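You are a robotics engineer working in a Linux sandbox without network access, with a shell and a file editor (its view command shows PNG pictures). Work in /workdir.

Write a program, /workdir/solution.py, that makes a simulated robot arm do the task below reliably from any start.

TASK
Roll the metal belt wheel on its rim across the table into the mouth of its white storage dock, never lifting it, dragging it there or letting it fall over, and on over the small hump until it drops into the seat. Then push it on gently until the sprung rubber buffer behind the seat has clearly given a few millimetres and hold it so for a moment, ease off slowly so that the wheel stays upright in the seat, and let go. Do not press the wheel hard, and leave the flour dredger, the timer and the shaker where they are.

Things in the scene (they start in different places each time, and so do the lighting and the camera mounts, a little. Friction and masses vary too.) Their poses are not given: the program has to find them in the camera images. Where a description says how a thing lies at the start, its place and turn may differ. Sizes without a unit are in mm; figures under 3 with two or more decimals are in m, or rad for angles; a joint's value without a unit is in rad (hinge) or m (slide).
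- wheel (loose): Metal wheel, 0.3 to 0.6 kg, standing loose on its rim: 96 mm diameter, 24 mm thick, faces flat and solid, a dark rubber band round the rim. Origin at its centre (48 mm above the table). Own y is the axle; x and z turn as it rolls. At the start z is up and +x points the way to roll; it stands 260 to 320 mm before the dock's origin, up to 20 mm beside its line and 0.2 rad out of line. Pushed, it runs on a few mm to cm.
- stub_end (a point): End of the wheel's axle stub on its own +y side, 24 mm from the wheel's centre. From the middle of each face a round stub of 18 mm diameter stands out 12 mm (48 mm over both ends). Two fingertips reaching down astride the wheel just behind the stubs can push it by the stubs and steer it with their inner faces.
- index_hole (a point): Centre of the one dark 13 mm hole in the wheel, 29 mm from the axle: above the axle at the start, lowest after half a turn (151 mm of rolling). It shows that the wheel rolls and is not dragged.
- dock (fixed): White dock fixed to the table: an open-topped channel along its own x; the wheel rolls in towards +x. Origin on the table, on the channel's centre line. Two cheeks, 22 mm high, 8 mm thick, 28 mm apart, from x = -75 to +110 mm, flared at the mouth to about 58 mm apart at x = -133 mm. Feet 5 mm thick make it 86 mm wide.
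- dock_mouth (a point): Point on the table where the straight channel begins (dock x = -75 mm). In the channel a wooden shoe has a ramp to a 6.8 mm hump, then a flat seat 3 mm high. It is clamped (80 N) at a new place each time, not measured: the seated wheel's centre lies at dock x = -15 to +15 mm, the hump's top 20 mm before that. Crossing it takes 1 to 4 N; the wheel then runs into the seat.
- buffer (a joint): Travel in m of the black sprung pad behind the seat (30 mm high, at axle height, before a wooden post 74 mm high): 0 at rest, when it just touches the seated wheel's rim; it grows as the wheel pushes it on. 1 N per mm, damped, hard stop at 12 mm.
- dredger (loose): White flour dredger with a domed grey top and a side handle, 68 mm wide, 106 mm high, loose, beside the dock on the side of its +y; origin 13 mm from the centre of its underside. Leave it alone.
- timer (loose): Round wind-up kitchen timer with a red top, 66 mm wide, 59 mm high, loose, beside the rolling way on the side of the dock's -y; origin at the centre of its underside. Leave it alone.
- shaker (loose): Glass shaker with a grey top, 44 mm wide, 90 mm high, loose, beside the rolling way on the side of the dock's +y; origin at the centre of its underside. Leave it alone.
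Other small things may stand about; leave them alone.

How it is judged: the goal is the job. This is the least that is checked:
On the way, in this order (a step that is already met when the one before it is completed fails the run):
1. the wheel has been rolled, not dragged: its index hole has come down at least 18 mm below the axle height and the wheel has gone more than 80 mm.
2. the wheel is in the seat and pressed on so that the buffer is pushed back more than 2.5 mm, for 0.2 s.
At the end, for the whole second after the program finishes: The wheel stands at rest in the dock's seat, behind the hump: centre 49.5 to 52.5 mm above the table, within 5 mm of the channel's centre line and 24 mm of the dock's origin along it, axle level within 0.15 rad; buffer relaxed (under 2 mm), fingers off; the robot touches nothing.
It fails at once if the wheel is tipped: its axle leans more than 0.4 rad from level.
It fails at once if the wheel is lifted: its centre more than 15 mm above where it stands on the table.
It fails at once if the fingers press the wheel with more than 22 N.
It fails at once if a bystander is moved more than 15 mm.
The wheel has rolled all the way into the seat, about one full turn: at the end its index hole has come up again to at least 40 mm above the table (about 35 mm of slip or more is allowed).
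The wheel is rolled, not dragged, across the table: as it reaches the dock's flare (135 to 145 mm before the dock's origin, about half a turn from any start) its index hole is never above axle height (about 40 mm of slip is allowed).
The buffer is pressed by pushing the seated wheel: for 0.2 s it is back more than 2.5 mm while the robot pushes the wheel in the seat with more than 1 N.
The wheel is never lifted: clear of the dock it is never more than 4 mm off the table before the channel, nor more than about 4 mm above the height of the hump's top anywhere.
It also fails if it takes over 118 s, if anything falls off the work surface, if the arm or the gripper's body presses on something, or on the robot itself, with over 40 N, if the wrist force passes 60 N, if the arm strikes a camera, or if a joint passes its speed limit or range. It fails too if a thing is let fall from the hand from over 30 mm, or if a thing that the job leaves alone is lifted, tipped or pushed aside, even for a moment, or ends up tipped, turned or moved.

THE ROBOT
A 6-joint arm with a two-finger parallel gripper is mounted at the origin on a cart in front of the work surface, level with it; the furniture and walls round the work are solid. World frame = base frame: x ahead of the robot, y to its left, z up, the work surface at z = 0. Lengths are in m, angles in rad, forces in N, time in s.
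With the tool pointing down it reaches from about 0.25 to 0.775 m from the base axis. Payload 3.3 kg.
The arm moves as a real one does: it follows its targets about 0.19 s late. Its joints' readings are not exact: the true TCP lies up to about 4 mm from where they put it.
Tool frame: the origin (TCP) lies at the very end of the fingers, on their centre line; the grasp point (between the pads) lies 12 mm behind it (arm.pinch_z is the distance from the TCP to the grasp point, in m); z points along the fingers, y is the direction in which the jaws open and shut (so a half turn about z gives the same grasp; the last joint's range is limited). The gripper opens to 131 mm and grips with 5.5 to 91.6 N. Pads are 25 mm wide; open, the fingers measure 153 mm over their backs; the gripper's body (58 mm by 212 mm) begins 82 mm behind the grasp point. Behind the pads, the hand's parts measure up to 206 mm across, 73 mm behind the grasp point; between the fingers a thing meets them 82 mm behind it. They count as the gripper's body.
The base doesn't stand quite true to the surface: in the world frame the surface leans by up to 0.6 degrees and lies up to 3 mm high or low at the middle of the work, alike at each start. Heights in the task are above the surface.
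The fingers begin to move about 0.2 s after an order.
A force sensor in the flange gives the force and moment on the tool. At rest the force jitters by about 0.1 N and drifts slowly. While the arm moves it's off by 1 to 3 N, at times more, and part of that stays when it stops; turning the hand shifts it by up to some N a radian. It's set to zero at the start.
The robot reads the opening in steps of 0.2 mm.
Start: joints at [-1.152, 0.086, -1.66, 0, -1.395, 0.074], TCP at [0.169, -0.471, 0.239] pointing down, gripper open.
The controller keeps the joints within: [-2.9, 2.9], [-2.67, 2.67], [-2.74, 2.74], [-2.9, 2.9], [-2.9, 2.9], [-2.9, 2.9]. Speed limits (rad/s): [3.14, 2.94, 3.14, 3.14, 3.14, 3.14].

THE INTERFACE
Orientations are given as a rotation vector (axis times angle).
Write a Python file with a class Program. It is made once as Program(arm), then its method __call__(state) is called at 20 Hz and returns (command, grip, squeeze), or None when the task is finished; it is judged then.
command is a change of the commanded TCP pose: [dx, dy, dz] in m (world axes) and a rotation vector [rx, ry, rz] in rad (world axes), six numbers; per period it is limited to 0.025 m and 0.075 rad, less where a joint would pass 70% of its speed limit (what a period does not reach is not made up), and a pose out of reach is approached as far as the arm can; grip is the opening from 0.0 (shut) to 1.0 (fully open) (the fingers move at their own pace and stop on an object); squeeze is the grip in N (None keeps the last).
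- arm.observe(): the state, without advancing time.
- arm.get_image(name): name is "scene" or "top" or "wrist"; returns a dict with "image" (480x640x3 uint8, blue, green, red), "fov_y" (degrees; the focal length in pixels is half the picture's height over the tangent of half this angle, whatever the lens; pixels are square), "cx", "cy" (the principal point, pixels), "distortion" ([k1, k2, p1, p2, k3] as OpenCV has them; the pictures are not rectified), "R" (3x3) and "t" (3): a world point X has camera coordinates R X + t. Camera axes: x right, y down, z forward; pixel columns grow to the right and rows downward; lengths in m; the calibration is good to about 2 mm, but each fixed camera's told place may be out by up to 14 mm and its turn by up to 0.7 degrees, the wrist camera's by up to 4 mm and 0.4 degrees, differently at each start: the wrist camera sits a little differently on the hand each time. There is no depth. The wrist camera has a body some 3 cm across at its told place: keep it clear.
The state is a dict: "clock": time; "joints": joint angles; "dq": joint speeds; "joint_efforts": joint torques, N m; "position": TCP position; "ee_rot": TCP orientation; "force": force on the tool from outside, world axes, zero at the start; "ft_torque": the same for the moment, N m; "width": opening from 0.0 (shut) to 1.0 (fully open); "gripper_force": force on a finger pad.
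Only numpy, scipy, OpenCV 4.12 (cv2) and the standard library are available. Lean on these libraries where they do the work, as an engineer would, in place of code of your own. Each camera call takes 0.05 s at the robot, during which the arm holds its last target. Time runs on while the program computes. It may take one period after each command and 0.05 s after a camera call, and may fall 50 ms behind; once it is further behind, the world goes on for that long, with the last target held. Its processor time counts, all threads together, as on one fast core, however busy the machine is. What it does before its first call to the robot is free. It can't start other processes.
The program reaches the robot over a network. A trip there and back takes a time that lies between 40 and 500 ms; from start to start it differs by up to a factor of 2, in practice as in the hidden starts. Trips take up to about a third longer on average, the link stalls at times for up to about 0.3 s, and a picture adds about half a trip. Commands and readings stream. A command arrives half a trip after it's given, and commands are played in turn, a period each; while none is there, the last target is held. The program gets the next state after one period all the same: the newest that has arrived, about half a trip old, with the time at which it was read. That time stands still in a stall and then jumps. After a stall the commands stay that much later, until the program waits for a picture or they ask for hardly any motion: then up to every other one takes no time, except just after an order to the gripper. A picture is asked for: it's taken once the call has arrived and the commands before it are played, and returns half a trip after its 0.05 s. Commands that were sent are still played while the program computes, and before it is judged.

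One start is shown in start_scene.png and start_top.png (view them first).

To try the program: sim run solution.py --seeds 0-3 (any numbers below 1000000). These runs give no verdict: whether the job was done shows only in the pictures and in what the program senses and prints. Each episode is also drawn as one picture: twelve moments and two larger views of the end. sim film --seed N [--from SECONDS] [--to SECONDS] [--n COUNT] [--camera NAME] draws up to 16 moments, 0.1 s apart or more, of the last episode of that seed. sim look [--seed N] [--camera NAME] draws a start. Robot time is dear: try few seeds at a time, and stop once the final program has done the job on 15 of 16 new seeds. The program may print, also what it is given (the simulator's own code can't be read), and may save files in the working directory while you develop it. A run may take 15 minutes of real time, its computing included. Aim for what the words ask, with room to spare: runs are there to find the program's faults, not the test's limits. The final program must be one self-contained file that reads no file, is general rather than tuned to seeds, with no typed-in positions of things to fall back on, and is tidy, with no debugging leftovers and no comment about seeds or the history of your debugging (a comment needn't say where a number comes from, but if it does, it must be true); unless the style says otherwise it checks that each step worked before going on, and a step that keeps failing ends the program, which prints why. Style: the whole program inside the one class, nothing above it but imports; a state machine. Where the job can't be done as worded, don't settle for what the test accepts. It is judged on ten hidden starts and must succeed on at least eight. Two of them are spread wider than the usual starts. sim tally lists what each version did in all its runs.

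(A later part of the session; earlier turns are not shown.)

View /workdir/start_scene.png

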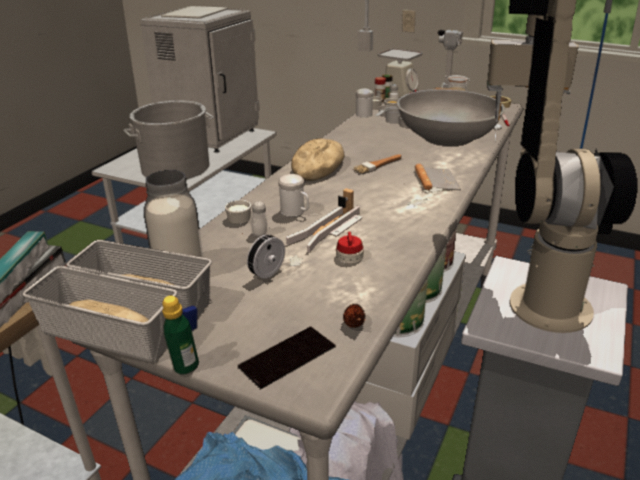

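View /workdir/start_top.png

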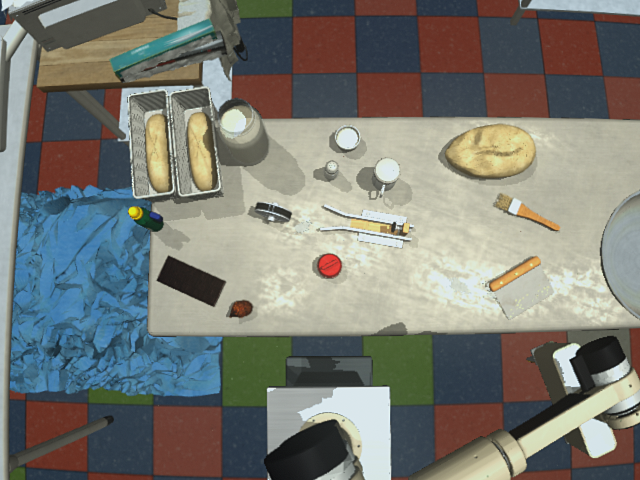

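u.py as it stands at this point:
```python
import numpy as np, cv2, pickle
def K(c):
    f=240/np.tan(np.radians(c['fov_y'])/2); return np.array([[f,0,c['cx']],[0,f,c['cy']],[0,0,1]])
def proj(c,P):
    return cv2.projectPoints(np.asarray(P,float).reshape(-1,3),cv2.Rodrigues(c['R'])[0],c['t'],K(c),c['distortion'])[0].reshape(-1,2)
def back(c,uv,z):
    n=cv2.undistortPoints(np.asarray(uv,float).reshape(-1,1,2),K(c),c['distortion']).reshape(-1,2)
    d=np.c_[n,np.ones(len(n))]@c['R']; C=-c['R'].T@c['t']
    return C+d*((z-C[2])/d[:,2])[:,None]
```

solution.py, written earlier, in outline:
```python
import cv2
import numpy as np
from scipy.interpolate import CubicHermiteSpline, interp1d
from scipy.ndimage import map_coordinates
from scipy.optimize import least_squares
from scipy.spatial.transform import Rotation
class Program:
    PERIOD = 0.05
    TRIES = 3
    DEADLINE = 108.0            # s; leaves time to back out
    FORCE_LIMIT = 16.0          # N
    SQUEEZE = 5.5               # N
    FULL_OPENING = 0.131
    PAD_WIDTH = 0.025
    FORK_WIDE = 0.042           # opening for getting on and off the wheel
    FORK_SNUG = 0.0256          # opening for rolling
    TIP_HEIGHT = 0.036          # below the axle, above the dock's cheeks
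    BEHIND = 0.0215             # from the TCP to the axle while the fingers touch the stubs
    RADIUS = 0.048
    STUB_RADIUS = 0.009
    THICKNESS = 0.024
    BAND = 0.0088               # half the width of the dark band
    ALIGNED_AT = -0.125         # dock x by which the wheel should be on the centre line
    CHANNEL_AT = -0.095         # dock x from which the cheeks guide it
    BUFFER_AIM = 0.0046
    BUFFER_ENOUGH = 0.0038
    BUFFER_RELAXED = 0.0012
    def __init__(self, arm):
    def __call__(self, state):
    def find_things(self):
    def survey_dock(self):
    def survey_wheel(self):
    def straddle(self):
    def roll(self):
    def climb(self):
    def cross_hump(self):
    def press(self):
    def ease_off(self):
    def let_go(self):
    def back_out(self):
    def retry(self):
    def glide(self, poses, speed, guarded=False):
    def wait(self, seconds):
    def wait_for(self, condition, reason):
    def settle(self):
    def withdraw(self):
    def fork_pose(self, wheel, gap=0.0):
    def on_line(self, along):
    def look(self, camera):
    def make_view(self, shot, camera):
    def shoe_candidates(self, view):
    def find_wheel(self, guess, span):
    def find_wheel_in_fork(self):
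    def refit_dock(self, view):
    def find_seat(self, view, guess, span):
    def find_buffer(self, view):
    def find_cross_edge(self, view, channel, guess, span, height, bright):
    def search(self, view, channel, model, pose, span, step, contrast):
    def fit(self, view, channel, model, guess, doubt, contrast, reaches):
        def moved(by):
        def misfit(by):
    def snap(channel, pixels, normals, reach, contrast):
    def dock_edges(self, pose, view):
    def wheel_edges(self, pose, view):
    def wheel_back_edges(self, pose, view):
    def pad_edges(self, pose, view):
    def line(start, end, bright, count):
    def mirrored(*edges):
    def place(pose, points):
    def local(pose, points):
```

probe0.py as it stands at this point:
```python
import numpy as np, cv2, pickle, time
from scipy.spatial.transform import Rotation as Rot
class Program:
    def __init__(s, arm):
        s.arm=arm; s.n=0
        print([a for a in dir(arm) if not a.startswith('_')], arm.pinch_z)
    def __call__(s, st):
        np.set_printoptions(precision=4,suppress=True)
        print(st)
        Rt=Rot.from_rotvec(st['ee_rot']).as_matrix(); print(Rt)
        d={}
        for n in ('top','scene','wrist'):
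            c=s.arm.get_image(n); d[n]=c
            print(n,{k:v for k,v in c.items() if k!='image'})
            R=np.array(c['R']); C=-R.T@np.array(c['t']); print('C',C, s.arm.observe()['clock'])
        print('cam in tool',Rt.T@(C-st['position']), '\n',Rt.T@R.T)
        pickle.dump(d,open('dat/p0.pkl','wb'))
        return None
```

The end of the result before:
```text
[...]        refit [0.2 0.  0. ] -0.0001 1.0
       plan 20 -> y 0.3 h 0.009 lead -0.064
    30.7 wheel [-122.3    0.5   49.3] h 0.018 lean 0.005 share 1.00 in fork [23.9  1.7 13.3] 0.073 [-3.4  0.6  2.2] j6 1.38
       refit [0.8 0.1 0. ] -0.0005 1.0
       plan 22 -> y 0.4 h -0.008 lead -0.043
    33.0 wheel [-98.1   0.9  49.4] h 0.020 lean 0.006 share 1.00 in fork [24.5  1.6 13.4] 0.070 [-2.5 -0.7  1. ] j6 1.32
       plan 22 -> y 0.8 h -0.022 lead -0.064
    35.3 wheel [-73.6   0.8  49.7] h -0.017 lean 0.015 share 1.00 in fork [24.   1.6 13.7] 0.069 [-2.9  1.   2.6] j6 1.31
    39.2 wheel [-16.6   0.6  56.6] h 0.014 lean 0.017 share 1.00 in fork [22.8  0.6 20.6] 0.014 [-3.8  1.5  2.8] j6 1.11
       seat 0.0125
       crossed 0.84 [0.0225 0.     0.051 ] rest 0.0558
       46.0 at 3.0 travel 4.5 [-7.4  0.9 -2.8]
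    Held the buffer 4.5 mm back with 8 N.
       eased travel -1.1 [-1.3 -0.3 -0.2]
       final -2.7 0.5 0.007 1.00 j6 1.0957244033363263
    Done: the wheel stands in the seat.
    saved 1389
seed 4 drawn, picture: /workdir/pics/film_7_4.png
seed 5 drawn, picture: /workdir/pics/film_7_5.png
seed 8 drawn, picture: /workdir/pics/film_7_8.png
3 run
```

```bash
cd /workdir; cat > chk.py <<'E'
from u import *
import sys
from solution import Program
from scipy.ndimage import map_coordinates
from scipy.signal import find_peaks
for key in sys.argv[1:]:
    S,tr=pickle.load(open(f'dat/r_{key}.pkl','rb'));p=Program(None);p.camera_shift=S[-1]['camera_shift']
    out=[];dist=0;last=None;buf=[]
    for c,n in zip(S[2:-1],S[3:]):
        p.target=c['target'];v=p.make_view(c,'wrist')
        if c['state'] in('straddle','roll','climb'):
            w=n['wheel']
            if last is not None: dist+=np.linalg.norm((w-last)[:2])
            last=w
            a=np.radians(np.arange(-25,75,.25));P=np.c_[.048*np.sin(a),0*a,.048*np.cos(a)]
            pr=map_coordinates(v['white'],p.project(v,p.place(w,P)).T[::-1],order=1)
            pk=np.degrees(a[find_peaks(pr,prominence=.3)[0]])
            pair=[(x+y)/2 for x,y in zip(pk,pk[1:]) if 8<y-x<16]
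            if pair: out.append((round(dist*1e3),round(float(((np.degrees(dist/.048)-pair[0]+30)%60-30)*np.pi/180*48),1)))
        elif c['state'] in('cross_hump','press','ease_off','let_go'):
            p.dock=n['dock'];p.seat=n['seat']
            try: buf.append((c['state'][:4],round(1e3*float(p.find_cross_edge(v,'orange',p.seat+.088,.008,.074,-1)-p.find_buffer(v)),1)))
            except RuntimeError: buf.append((c['state'][:4],None))
    print(key,'slip(dist,mm)',out,'\n   pad->post',buf)
E
python3 chk.py 14173 10501 1389
```

View /workdir/pics/film_7_4.png

```text
14173 slip(dist,mm) [(0, -0.2), (14, -0.3), (28, 0.2), (44, 0.1), (86, 24.7), (116, 24.2), (146, -0.7), (159, -0.5), (176, -0.2), (198, 0.0), (219, 24.5), (269, 23.8)] 
   pad->post [('cros', None), ('pres', 31.0), ('pres', 29.1), ('ease', None), ('let_', 33.4)]
10501 slip(dist,mm) [(0, -0.2), (15, 0.1), (31, -0.2), (49, -0.2), (69, 23.0), (95, -25.1), (125, 24.4), (147, -0.5), (170, -0.2), (192, -0.7), (254, 23.7)] 
   pad->post [('cros', None), ('pres', 30.0), ('pres', 28.9), ('ease', None), ('let_', 33.8)]
1389 slip(dist,mm) [(0, -0.1), (20, 0.1), (41, -0.4), (65, 24.8), (95, 24.9), (127, 24.3), (151, -0.6), (174, -0.6), (199, -0.6), (223, 24.3), (280, 24.0)] 
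   pad->post [('cros', None), ('pres', 27.9), ('ease', 33.4), ('let_', 33.6)]
```

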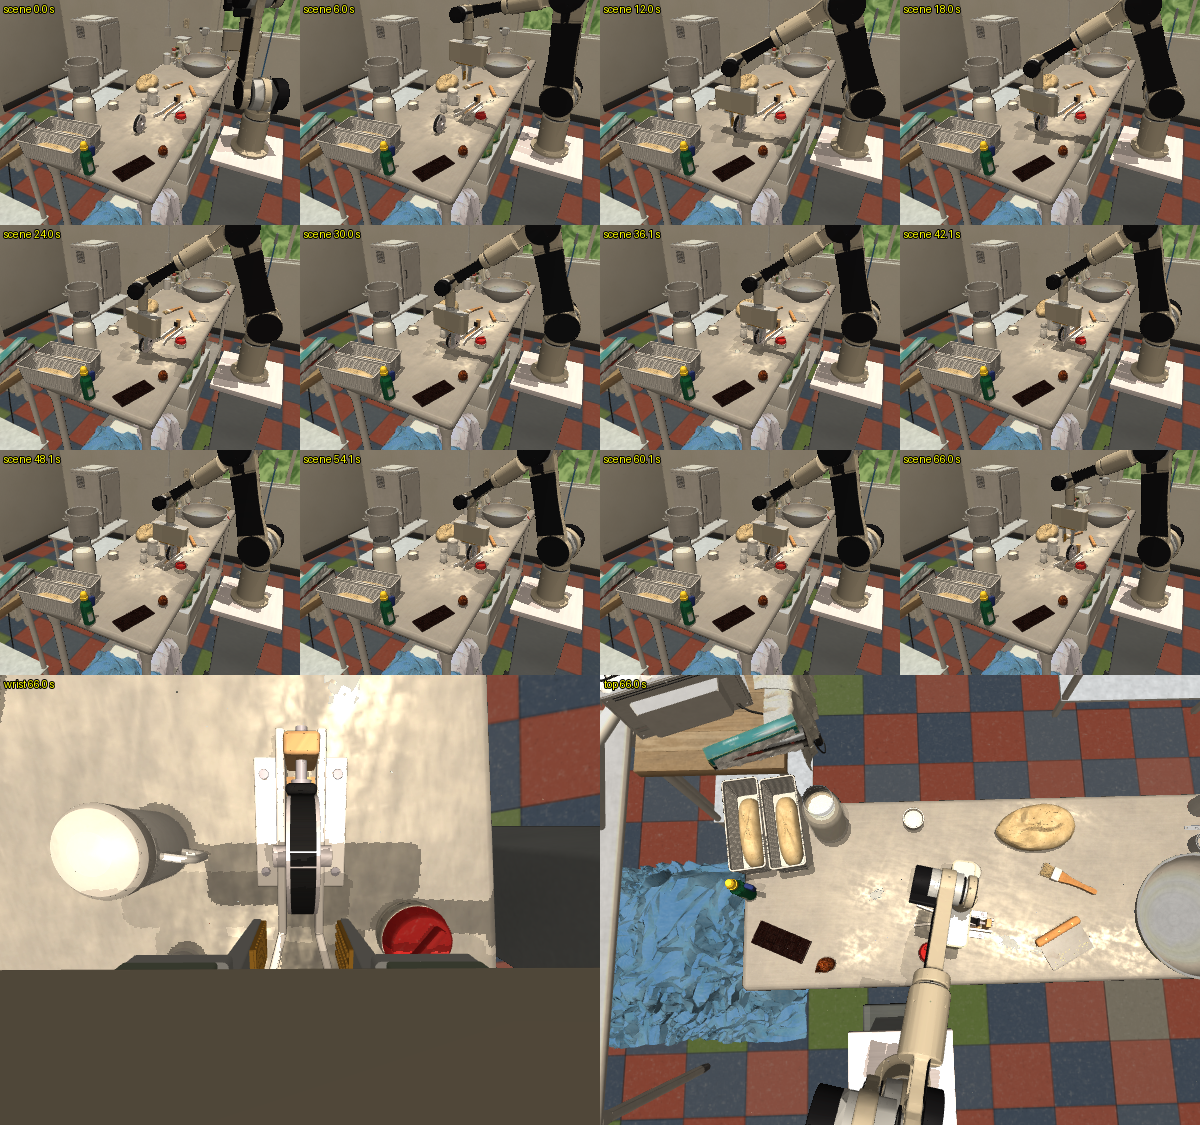

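```bash
cd /workdir; sed -i 's/+30)%60-30)/+45)%90-45)/' chk.py; for s in $(seq 100 147); do sim look --seed $s --camera top; done | awk '{print $2}' > looks.txt; cat > t3.py <<'E'
from u import *
from solution import Program
np.set_printoptions(precision=3,suppress=True)
p=Program(None)
c=pickle.load(open('dat/p0.pkl','rb'))['top']
for i,f in enumerate(open('looks.txt').read().split()):
    c['image']=cv2.imread(f);v=p.make_view(c,'top')
    r=sorted((p.search(v, "white", p.dock_edges, g, (0.048, 0.006, 0.08), 0.003, 0.15) for g in p.shoe_candidates(v)),key=lambda f:-f[0])
    d=r[0][1];s,w=p.search(v, "light", p.wheel_edges, p.shifted(d,-.29,0,.048), (0.081, 0.06, 0.44), 0.003, 0.8)
    print(100+i,[round(float(a[0]),2) for a in r[:2]],d[[0,1,3]],round(float(s),2),w[:2],p.local(d,w[:3])[:2],round(w[3]-d[3],2),'tab',c['image'][200:300,430:470].reshape(-1,3).mean(0).round())
E
python3 t3.py
python3 -c "
from u import *
o=[]
for k in (14173,10501,1389):
    S,_=pickle.load(open(f'dat/r_{k}.pkl','rb'));o.append(np.hstack([cv2.resize(S[i]['image'][:340,220:420],None,fx=1.6,fy=1.6) for i in (1,2,10,-6,-5,-2)]))
cv2.imwrite('m.png',np.vstack(o))"
```

View /workdir/m.png

```text
100 [0.84, 0.48] [ 0.479 -0.063 -1.788] 0.68 [0.55  0.206] [-0.278  0.012] 0.08 tab [206. 228. 231.]
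101 [0.84, 0.45] [ 0.464 -0.106 -1.55 ] 0.85 [0.48  0.152] [-0.257  0.021] 0.16 tab [207. 223. 225.]
102 [0.9, 0.52] [ 0.489 -0.178 -1.649] 0.77 [0.526 0.107] [-0.287  0.015] 0.2 tab [202. 218. 219.]
103 [0.78, 0.42] [ 0.44  -0.267 -1.448] 0.85 [0.396 0.038] [-0.308 -0.006] 0.08 tab [209. 224. 223.]
104 [0.95, 0.5] [ 0.434 -0.058 -1.732] 0.89 [0.487 0.209] [-0.272  0.009] 0.04 tab [194. 211. 211.]
105 [0.81, 0.45] [ 0.497 -0.17  -1.549] 0.85 [0.511 0.132] [-0.302  0.021] 0.04 tab [217. 232. 231.]
106 [0.95, 0.45] [ 0.56  -0.234 -1.626] 0.87 [0.574 0.074] [-0.308 -0.003] -0.08 tab [183. 201. 204.]
107 [0.92, 0.49] [ 0.445 -0.137 -1.479] 0.89 [0.417 0.17 ] [-0.308  0.   ] -0.12 tab [189. 205. 206.]
108 [0.94, 0.49] [ 0.48  -0.104 -1.67 ] 0.86 [0.514 0.205] [-0.311  0.003] -0.04 tab [191. 210. 208.]
109 [0.9, 0.49] [ 0.433 -0.047 -1.705] 0.9 [0.456 0.258] [-0.305 -0.018] 0.04 tab [195. 211. 212.]
110 [0.98, 0.54] [ 0.528 -0.11  -1.629] 0.85 [0.526 0.153] [-0.263 -0.018] -0.16 tab [170. 194. 196.]
111 [0.98, 0.52] [ 0.459 -0.138 -1.509] 0.91 [0.451 0.173] [-0.311  0.012] -0.12 tab [183. 210. 216.]
112 [0.98, 0.49] [ 0.524 -0.229 -1.767] 0.86 [0.594 0.046] [-0.284  0.015] -0.08 tab [181. 201. 206.]
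113 [0.83, 0.42] [ 0.478 -0.181 -1.56 ] 0.78 [0.479 0.073] [-0.254  0.003] -0.2 tab [203. 216. 216.]
114 [0.95, 0.51] [ 0.567 -0.264 -1.519] 0.85 [0.552 0.014] [-0.278  0.   ] 0.16 tab [201. 218. 217.]
115 [0.85, 0.43] [ 0.454 -0.086 -1.465] 0.58 [0.43  0.221] [-0.308  0.009] -0.12 tab [206. 219. 217.]
116 [0.34, 0.32] [ 0.358 -0.421  1.983] 0.18 [ 0.39  -0.638] [-0.212  0.057] -0.12 tab [201. 220. 222.]
117 [0.95, 0.46] [ 0.418 -0.178 -1.666] 0.78 [0.455 0.116] [-0.296  0.009] -0.12 tab [201. 219. 219.]
118 [0.92, 0.51] [ 0.434 -0.088 -1.723] 0.84 [0.489 0.215] [-0.308  0.009] -0.04 tab [184. 200. 201.]
119 [0.87, 0.46] [ 0.421 -0.019 -1.703] 0.85 [0.466 0.291] [-0.314  0.003] 0.04 tab [209. 221. 220.]
120 [0.86, 0.46] [ 0.469 -0.121 -1.527] 0.83 [0.456 0.163] [-0.284  0.   ] 0.2 tab [216. 228. 227.]
121 [0.96, 0.47] [ 0.517 -0.18  -1.553] 0.67 [0.513 0.083] [-0.263  0.   ] -0.12 tab [192. 208. 208.]
122 [0.96, 0.5] [ 0.485 -0.126 -1.685] 0.74 [0.53  0.158] [-0.287  0.012] 0.16 tab [184. 206. 207.]
123 [0.98, 0.55] [ 0.517 -0.173 -1.733] 0.86 [0.578 0.086] [-0.266  0.018] 0.12 tab [189. 209. 213.]
124 [0.91, 0.45] [ 0.448 -0.208 -1.478] 0.88 [0.415 0.047] [-0.257 -0.009] -0.04 tab [199. 218. 222.]
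125 [0.97, 0.51] [ 0.524 -0.217 -1.728] 0.73 [0.578 0.047] [-0.269  0.012] -0.08 tab [190. 214. 216.]
126 [0.97, 0.5] [ 0.581 -0.161 -1.389] 0.91 [0.537 0.147] [-0.311  0.012] 0.04 tab [195. 215. 216.]
127 [0.99, 0.48] [ 0.553 -0.291 -1.427] 0.86 [ 0.53  -0.007] [-0.284  0.018] -0.08 tab [182. 200. 201.]
128 [0.96, 0.44] [ 0.552 -0.236 -1.611] 0.88 [0.578 0.044] [-0.281  0.015] -0.0 tab [192. 205. 206.]
129 [0.98, 0.59] [ 0.435 -0.129 -1.46 ] 0.89 [0.423 0.14 ] [-0.269  0.018] 0.16 tab [169. 189. 194.]
130 [0.95, 0.48] [ 0.598 -0.236 -1.589] 0.84 [0.589 0.051] [-0.287 -0.015] 0.08 tab [207. 219. 216.]
131 [0.97, 0.5] [ 0.59  -0.102 -1.762] 0.67 [0.651 0.148] [-0.257  0.012] 0.08 tab [178. 199. 202.]
132 [0.98, 0.53] [ 0.482 -0.178 -1.465] 0.87 [0.456 0.095] [-0.275  0.003] 0.2 tab [155. 175. 180.]
133 [0.96, 0.49] [ 0.491 -0.155 -1.539] 0.71 [0.496 0.144] [-0.299  0.015] 0.04 tab [191. 210. 213.]
134 [0.95, 0.47] [ 0.443 -0.238 -1.472] 0.87 [0.428 0.034] [-0.272  0.012] -0.12 tab [189. 212. 218.]
135 [0.93, 0.5] [ 0.543 -0.158 -1.415] 0.71 [0.514 0.14 ] [-0.299  0.018] 0.16 tab [189. 218. 226.]
136 [0.92, 0.5] [ 0.53  -0.2   -1.674] 0.75 [0.577 0.078] [-0.281  0.018] -0.16 tab [202. 217. 218.]
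137 [0.96, 0.47] [ 0.56  -0.277 -1.522] 0.84 [0.552 0.013] [-0.29   0.006] -0.16 tab [193. 210. 207.]
138 [0.96, 0.53] [ 0.498 -0.251 -1.424] 0.74 [0.466 0.025] [-0.278  0.009] -0.16 tab [197. 216. 219.]
139 [0.95, 0.49] [ 0.416 -0.091 -1.787] 0.7 [0.493 0.207] [-0.308  0.012] 0.12 tab [199. 215. 217.]
140 [0.98, 0.51] [ 0.435 -0.081 -1.715] 0.9 [0.473 0.201] [-0.284 -0.003] -0.12 tab [177. 192. 191.]
141 [0.98, 0.55] [ 0.423 -0.014 -1.728] 0.87 [0.463 0.261] [-0.278 -0.003] -0.0 tab [162. 191. 198.]
142 [0.96, 0.49] [ 0.536 -0.104 -1.423] 0.79 [0.489 0.155] [-0.263 -0.009] -0.04 tab [202. 224. 228.]
143 [0.92, 0.44] [ 0.464 -0.23  -1.52 ] 0.73 [0.445 0.026] [-0.257 -0.006] -0.04 tab [187. 208. 212.]
144 [0.86, 0.43] [ 0.46  -0.184 -1.746] 0.72 [0.532 0.119] [-0.311  0.018] -0.0 tab [207. 224. 226.]
145 [0.98, 0.49] [ 0.602 -0.116 -1.734] 0.8 [0.638 0.154] [-0.272 -0.009] -0.12 tab [178. 196. 197.]
146 [0.96, 0.46] [ 0.444 -0.198 -1.635] 0.74 [0.446 0.105] [-0.302 -0.018] -0.16 tab [175. 193. 196.]
147 [0.97, 0.49] [ 0.506 -0.065 -1.551] 0.9 [0.488 0.234] [-0.299 -0.012] -0.04 tab [181. 202. 207.]
```

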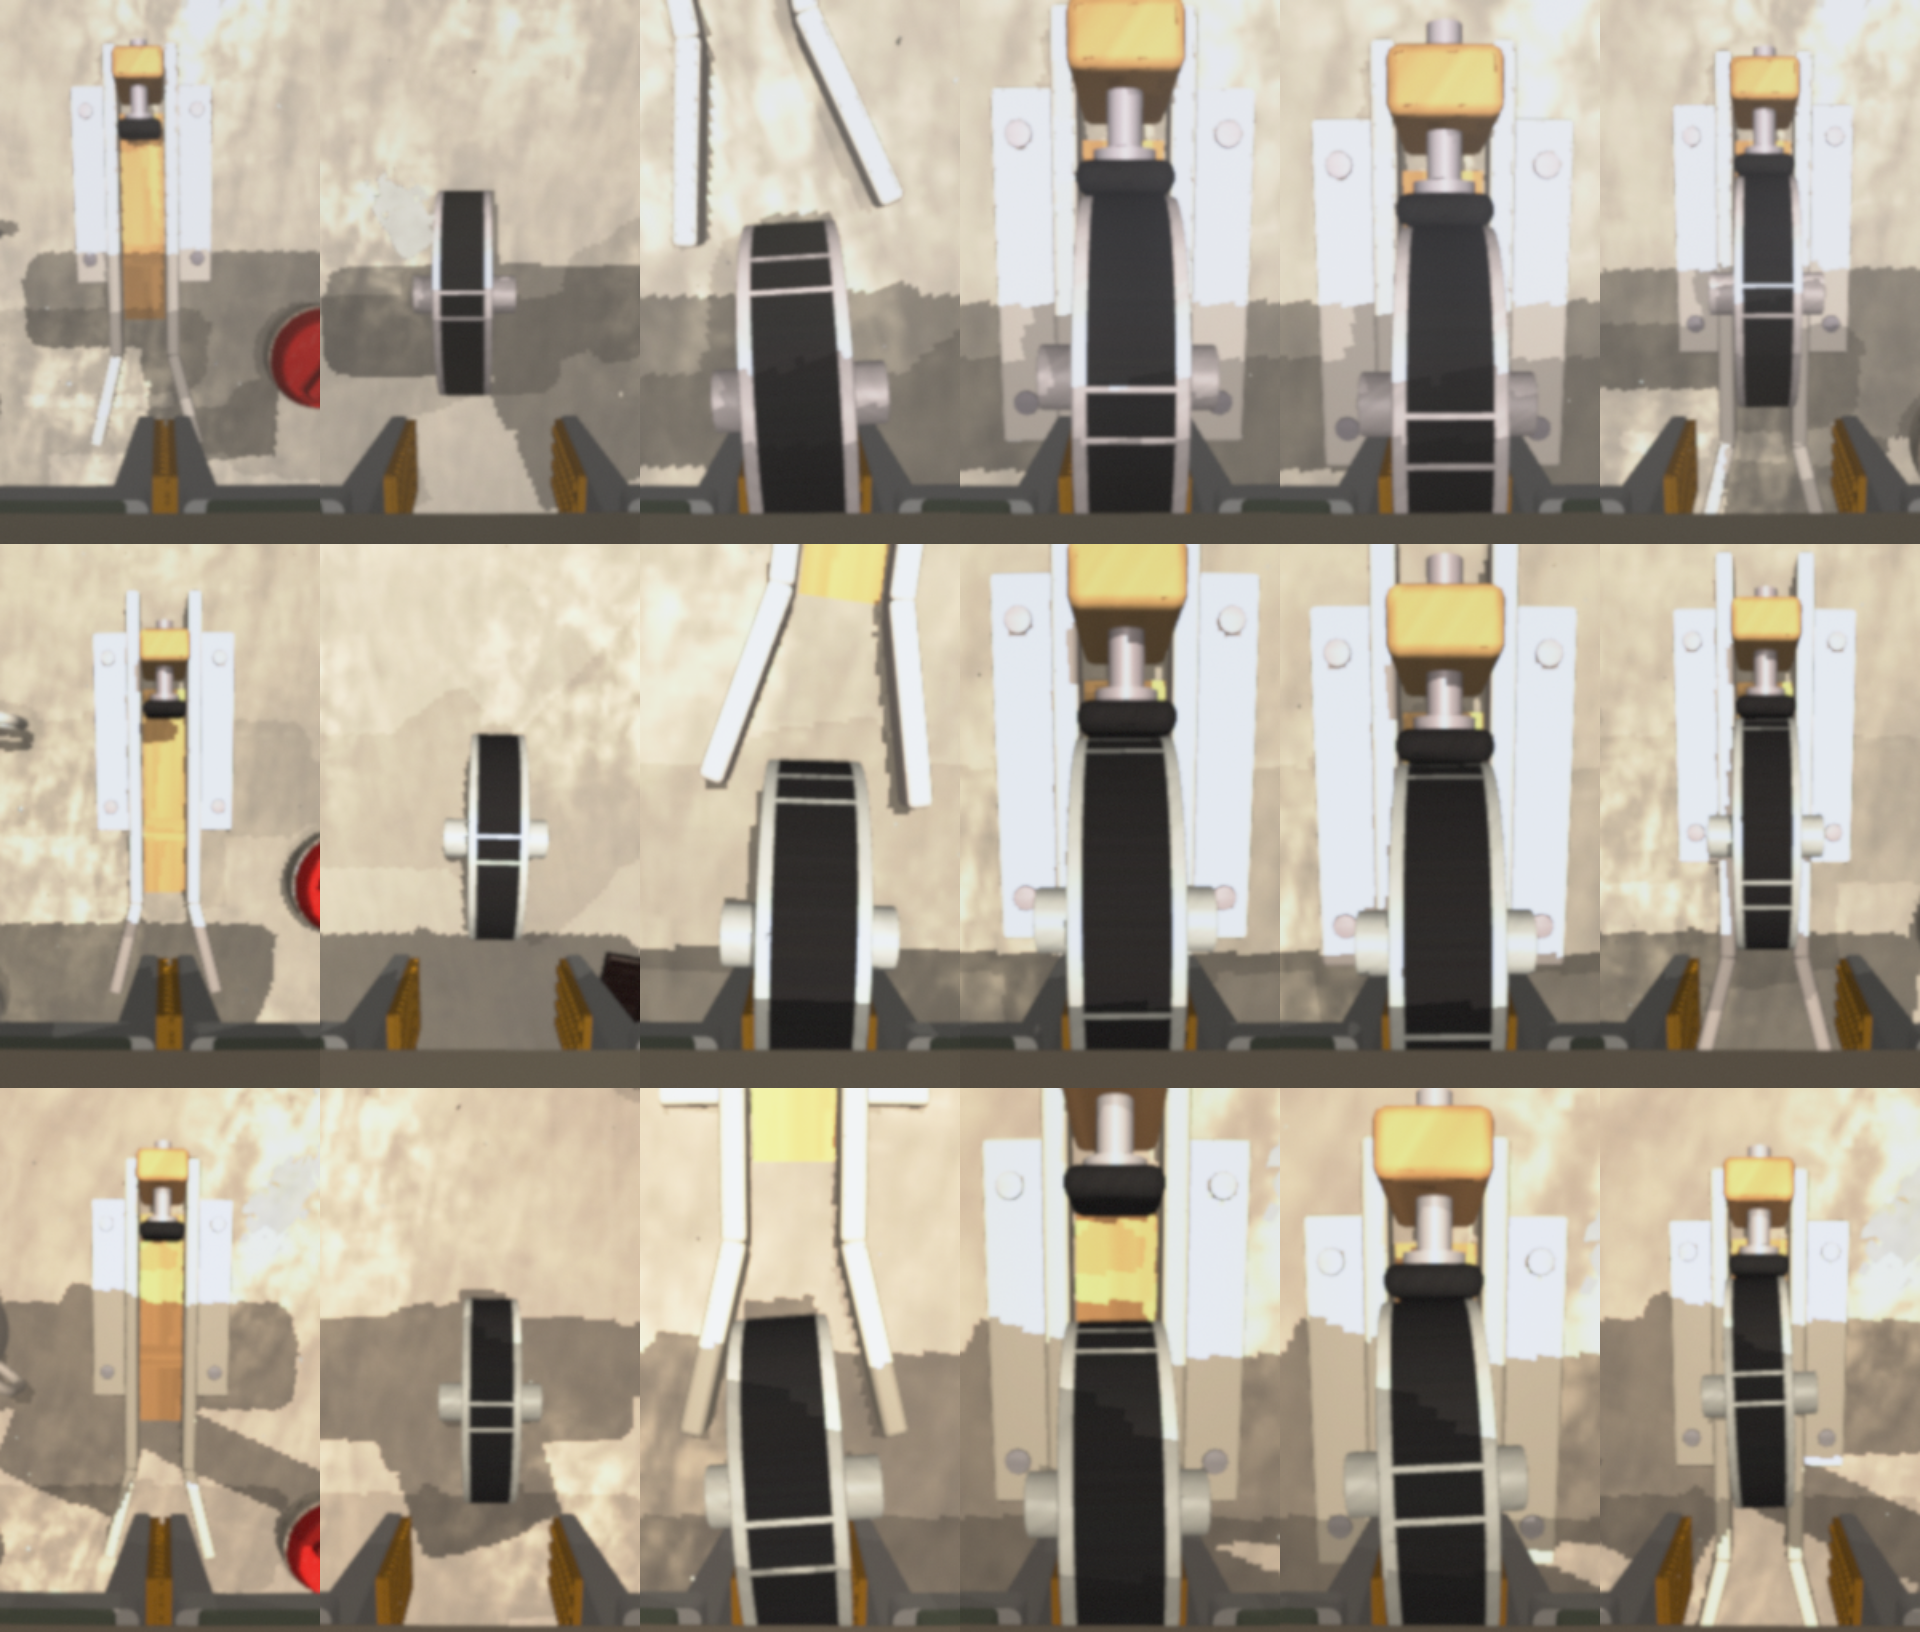

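```bash
cd /workdir; python3 -c "
from u import *
F=open('looks.txt').read().split();o=[]
for i in (16,15,3):
    im=cv2.imread(F[i])[130:330,190:510];b,g,r=cv2.split(np.log(im.astype('f4')+10))
    m=((r-b>.42)&(r-g<.5)).astype('u1')*255
    o.append(cv2.resize(np.hstack([im,cv2.merge([m,m,m])]),None,fx=2.6,fy=2.6,interpolation=cv2.INTER_NEAREST))
cv2.imwrite('m.png',np.vstack(o))"
```

View /workdir/m.png

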